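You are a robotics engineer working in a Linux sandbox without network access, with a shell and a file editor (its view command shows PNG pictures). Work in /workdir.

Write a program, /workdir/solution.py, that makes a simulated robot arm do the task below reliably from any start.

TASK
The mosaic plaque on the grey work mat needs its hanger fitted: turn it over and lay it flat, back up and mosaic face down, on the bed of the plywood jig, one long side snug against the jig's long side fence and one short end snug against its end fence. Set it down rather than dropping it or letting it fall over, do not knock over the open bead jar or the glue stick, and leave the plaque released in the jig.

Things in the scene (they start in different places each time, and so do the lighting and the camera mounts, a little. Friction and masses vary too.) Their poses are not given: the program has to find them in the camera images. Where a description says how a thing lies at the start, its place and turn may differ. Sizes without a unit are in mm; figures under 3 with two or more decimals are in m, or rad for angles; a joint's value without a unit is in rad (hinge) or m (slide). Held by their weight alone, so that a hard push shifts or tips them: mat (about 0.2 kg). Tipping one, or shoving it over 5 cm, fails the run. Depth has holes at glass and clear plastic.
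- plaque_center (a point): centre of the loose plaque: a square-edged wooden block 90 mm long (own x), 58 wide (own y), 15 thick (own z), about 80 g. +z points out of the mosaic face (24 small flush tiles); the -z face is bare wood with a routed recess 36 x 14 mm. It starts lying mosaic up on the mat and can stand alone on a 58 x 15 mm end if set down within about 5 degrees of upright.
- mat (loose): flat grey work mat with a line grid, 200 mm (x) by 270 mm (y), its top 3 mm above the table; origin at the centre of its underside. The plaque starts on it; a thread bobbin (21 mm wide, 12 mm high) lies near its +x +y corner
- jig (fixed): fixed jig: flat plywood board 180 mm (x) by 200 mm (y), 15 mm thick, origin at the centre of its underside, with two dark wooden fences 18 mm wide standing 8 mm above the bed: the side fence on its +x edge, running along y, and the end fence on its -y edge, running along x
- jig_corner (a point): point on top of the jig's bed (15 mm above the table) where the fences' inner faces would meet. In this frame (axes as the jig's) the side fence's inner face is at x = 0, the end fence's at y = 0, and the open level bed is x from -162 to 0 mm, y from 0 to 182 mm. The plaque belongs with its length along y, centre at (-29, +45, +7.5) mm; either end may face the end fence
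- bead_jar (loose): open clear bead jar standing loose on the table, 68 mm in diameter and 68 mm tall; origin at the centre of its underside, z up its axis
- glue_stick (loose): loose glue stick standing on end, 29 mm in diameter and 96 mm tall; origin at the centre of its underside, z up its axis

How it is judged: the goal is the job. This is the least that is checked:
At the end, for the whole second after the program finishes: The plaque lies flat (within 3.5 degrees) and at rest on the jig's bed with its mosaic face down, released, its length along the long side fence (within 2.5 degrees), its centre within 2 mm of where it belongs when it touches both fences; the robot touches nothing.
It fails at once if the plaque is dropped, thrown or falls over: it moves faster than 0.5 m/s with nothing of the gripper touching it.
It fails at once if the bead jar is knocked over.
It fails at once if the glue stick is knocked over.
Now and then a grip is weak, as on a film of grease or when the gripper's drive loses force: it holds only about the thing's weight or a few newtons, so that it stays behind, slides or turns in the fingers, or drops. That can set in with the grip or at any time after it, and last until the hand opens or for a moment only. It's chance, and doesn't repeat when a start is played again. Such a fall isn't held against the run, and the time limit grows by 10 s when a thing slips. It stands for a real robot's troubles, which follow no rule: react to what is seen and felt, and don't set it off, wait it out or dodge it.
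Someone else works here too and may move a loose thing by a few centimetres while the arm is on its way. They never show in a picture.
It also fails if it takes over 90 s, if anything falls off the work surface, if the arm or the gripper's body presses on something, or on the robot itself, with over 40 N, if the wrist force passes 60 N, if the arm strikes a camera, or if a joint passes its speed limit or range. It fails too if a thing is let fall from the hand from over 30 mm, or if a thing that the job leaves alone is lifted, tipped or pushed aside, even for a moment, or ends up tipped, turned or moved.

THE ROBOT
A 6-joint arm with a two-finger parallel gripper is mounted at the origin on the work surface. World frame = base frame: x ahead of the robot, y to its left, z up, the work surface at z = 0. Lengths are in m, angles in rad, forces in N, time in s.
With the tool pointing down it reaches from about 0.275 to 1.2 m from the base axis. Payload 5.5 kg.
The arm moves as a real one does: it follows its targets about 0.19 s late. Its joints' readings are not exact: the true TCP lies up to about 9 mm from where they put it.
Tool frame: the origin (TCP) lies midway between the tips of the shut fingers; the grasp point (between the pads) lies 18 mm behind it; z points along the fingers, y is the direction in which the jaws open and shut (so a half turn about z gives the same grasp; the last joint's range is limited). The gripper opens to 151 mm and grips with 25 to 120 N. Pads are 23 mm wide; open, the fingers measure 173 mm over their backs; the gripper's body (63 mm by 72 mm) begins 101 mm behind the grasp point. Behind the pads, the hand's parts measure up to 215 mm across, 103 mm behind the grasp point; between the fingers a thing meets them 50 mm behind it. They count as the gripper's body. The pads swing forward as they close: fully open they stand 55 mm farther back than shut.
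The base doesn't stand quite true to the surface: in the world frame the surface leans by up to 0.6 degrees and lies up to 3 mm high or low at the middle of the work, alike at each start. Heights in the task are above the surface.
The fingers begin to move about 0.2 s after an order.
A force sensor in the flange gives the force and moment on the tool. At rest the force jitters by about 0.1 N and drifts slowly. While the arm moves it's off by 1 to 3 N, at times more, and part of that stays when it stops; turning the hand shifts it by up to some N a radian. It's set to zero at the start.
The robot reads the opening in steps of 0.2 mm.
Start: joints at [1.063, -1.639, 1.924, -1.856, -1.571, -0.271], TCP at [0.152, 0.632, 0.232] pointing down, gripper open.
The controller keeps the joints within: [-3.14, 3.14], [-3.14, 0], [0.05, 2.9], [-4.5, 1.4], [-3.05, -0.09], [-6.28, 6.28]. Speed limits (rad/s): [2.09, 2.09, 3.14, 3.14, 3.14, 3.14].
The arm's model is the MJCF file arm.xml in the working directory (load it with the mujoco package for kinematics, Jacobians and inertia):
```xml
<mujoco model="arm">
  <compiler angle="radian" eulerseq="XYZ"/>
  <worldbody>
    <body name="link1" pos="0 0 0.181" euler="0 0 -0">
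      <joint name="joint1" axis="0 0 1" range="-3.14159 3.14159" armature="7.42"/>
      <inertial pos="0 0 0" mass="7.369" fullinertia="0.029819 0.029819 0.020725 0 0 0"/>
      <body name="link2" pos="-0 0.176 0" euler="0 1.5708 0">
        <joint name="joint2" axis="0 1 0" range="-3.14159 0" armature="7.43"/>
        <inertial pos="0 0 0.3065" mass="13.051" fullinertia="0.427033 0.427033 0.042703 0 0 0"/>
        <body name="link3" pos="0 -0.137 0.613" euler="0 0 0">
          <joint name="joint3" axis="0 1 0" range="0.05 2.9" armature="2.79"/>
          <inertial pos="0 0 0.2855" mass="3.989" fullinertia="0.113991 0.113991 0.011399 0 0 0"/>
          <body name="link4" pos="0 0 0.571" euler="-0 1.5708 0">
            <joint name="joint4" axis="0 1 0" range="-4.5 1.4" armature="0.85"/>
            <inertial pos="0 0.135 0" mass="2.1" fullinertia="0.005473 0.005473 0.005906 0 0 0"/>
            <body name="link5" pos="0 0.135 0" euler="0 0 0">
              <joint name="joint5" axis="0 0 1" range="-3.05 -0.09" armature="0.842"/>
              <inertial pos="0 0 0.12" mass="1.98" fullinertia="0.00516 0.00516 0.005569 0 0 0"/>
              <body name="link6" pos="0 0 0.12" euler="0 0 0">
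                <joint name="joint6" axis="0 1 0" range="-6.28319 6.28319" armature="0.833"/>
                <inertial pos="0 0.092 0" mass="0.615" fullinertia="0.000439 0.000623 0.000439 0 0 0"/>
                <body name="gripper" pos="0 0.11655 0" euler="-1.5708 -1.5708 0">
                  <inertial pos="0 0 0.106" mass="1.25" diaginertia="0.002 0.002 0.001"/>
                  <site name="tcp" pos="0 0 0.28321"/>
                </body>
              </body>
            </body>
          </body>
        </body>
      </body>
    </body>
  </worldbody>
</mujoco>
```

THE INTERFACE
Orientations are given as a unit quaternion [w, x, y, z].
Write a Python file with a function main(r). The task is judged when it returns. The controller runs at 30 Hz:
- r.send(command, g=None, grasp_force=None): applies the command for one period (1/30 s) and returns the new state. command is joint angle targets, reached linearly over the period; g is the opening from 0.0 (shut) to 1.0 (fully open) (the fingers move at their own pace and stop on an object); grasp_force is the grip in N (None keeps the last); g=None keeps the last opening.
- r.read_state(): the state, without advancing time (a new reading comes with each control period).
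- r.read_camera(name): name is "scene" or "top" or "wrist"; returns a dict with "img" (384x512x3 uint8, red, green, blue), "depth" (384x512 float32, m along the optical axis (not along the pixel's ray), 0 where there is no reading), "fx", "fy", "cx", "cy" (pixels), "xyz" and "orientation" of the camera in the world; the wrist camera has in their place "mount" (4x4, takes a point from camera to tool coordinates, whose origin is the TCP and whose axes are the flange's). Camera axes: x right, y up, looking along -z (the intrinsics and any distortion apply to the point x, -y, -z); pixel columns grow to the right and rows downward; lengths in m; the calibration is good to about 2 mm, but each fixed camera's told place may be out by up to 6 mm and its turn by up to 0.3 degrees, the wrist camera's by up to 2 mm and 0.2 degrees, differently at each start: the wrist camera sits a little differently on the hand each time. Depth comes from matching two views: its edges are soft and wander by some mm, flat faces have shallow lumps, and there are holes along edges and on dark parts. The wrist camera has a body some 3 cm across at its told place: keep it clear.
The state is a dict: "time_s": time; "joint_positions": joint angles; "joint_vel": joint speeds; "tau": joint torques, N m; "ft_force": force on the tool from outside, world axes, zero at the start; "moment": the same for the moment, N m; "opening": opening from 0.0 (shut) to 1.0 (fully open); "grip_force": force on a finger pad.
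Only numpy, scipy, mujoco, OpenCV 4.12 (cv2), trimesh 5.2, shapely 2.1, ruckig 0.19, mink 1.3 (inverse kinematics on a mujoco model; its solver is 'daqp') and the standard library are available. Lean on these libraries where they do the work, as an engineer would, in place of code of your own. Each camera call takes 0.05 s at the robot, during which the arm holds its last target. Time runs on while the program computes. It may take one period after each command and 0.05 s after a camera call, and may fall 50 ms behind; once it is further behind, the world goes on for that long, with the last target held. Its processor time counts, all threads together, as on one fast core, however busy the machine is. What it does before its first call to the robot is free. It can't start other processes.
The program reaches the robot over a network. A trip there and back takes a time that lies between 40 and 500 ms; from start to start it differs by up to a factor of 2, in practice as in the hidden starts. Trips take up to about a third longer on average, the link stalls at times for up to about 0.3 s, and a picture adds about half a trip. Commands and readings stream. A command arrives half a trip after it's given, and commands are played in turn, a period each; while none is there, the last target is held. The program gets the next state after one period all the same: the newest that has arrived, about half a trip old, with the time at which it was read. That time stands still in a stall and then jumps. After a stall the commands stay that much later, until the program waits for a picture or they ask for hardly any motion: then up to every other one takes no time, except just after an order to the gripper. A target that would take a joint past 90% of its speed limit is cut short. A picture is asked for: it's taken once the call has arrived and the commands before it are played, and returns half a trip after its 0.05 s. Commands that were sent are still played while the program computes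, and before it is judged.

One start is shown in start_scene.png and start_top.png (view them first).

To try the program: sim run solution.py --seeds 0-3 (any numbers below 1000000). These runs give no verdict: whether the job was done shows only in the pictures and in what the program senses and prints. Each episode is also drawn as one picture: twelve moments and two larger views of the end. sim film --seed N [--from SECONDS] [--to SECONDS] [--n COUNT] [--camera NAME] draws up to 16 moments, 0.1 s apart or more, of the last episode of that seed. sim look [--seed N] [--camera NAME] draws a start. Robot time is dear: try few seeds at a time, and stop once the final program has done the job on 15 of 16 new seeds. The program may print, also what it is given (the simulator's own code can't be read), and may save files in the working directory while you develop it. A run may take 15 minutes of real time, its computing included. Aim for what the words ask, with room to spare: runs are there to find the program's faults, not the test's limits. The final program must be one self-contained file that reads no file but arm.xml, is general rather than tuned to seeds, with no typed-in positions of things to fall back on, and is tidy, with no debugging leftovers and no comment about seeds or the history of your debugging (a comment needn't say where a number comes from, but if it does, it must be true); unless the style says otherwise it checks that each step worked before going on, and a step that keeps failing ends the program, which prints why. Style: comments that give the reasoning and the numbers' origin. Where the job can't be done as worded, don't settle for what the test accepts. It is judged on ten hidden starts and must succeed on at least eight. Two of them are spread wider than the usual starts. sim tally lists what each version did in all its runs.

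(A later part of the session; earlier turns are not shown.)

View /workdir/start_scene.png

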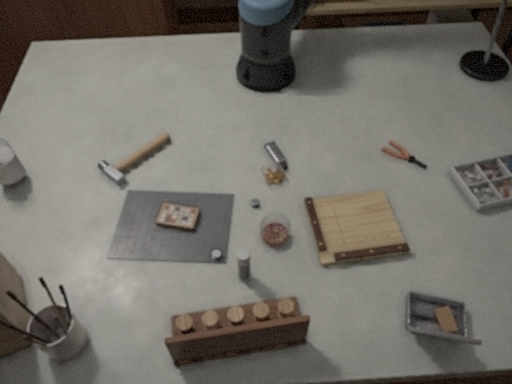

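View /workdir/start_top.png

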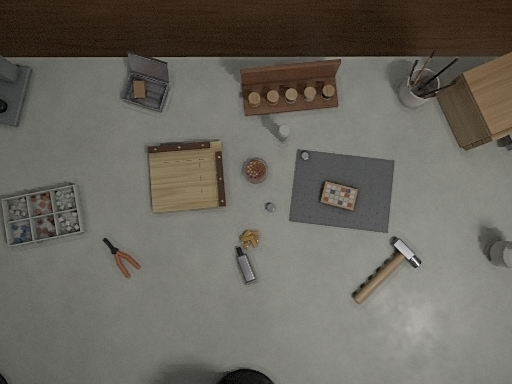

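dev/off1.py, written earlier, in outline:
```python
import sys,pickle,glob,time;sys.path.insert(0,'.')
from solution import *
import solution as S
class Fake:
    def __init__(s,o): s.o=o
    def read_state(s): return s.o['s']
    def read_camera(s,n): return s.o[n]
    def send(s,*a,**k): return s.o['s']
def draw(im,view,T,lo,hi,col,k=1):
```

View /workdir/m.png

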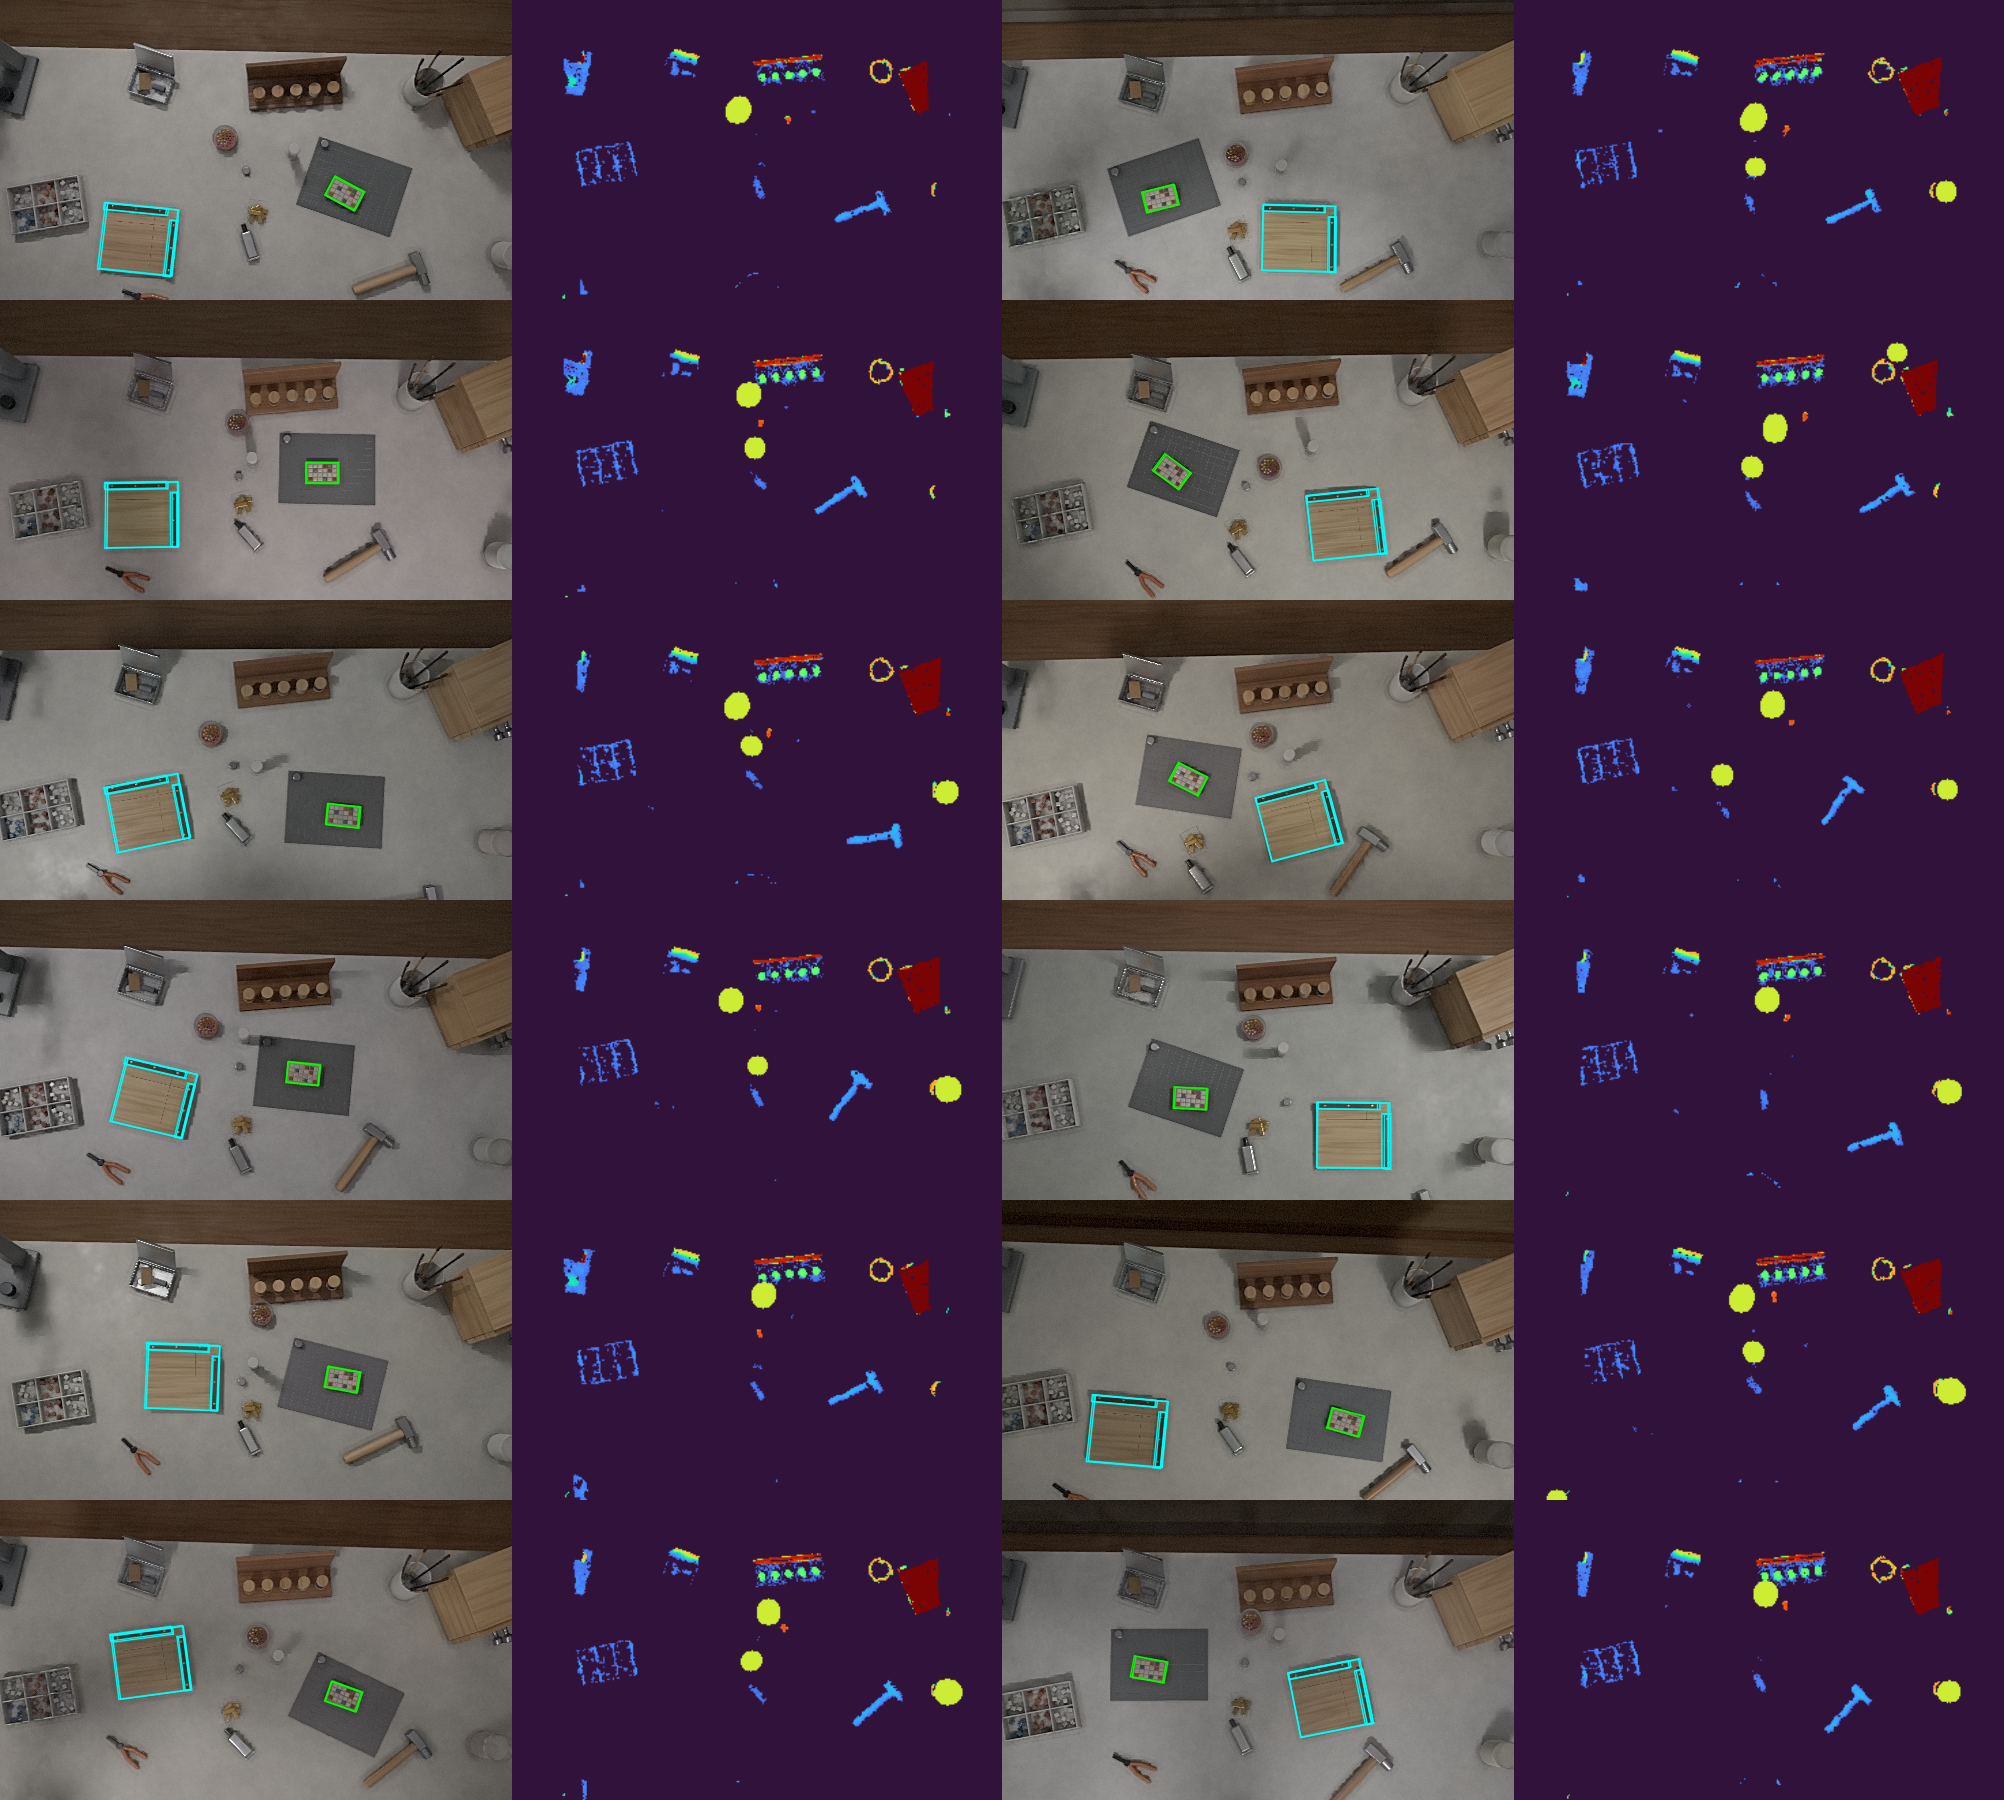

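```bash
cd /workdir; cat > dev/off2.py <<'E'
import sys;sys.path[:0]=['.','dev']
from off1 import *
for f in sorted(glob.glob('dev/snap*')):
    o=pickle.load(open(f,'rb'));j=Job(Fake(o));out=[]
    for n in('top','scene'):
        view=j.fixed_view(n);s=j.scene;s.level(view,True)
        wall = np.c_[s.cells, s.table(s.cells) + 0.75 * JAR_HEIGHT]
        pixel, _, inside = view.project(wall)
        holes = (inside & (view.depth.ravel()[pixel] == 0)).reshape(s.SHAPE)
        ring = np.zeros((13, 13), np.float32);cv2.circle(ring, (6, 6), 6, 1)
        sc=cv2.filter2D(holes.astype(np.float32), -1, ring / ring.sum())[50:170,100:280].copy()
        a=sc.max();i=np.unravel_index(sc.argmax(),sc.shape);cv2.circle(sc,(int(i[1]),int(i[0])),14,0,-1);out+=[a*100,sc.max()*100]
    print(np.array(out))
log,pics=pickle.load(open('dev/p2.pkl','rb'));o=pickle.load(open('dev/p1.pkl','rb'));o['s']=o[0.0]['s']
j=Job(Fake(o));j.survey();ims=[];j.arm.settle=lambda:0
for i,c in enumerate(pics):
    o['wrist']=c;o['s']=c['s'];t=time.time();ok=j.look();t=time.time()-t;v=j.wrist_view()
    print(ok,round(t,2),j.plaque[:3,3]/MM,np.degrees(j.plaque[:2,2]),j.scene.jig[:3,3]/MM,np.degrees(j.scene.jig[:2,2]),np.degrees(j.scene.jig[1,0]).round(2),ok and agreement(v,j.plaque),j.mount_fix/MM)
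    ims.append(overlay(c,v,j,2,ok))
cv2.imwrite('m.png',np.vstack([np.hstack([ims[1],ims[2]]),np.hstack([ims[6],ims[7]])]))
E
OMP_NUM_THREADS=1 python dev/off2.py
```

View /workdir/m.png

```text
[ 93.8  65.6 100.   65.6]
[ 84.4  68.8 100.   71.9]
[ 87.5  68.8 100.   78.1]
[ 87.5  62.5 100.   84.4]
[ 87.5  65.6 100.   78.1]
[ 87.5  62.5 100.   90.6]
[ 87.5  62.5 100.   71.9]
[ 90.6  68.8 100.   62.5]
[ 84.4  65.6 100.   68.8]
[ 90.6  62.5 100.   75. ]
[ 84.4  65.6 100.   71.9]
[87.5 68.8 96.9 62.5]
False 0.4 [ 615.8 -194.7   12.9] [0.1 0.5] [621.8 243.6  22.1] [-1.  -0.2] 6.66 False [ 1.1  0.1 -0. ]
False 0.31 [ 615.8 -194.7   12.9] [0.1 0.5] [621.9 244.2  21.8] [-0.9 -0.3] 7.0 False [ 1.1  0.1 -0. ]
False 0.34 [ 615.8 -194.7   12.9] [0.1 0.5] [621.3 244.3  21.8] [-0.9 -0.3] 6.81 False [ 1.1  0.1 -0. ]
True 0.24 [ 614.5 -199.3   16.9] [-1.   0.1] [621.3 244.3  23.6] [-0.9 -0.3] 6.81 0.9885457407957562 [ 1.1  0.1 -0. ]
True 0.19 [ 614.8 -201.4   17. ] [-0.8  0.1] [621.3 244.3  24.1] [-0.9 -0.3] 6.81 1.0 [ 1.1  0.1 -0. ]
True 0.13 [ 614.8 -201.    17. ] [-0.5  0.3] [621.3 244.3  23.8] [-0.9 -0.3] 6.81 0.982676792505479 [ 1.1  0.1 -0. ]
True 0.15 [ 614.8 -201.9   14.9] [-0.8  0.4] [621.3 244.3  20.5] [-0.9 -0.3] 6.81 0.98304413169918 [ 1.1  0.1 -0. ]
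True 0.22 [ 614.5 -197.9   16.9] [-0.6  0.4] [621.3 244.3  24. ] [-0.9 -0.3] 6.81 0.9948918720116741 [ 1.1  0.1 -0. ]
```

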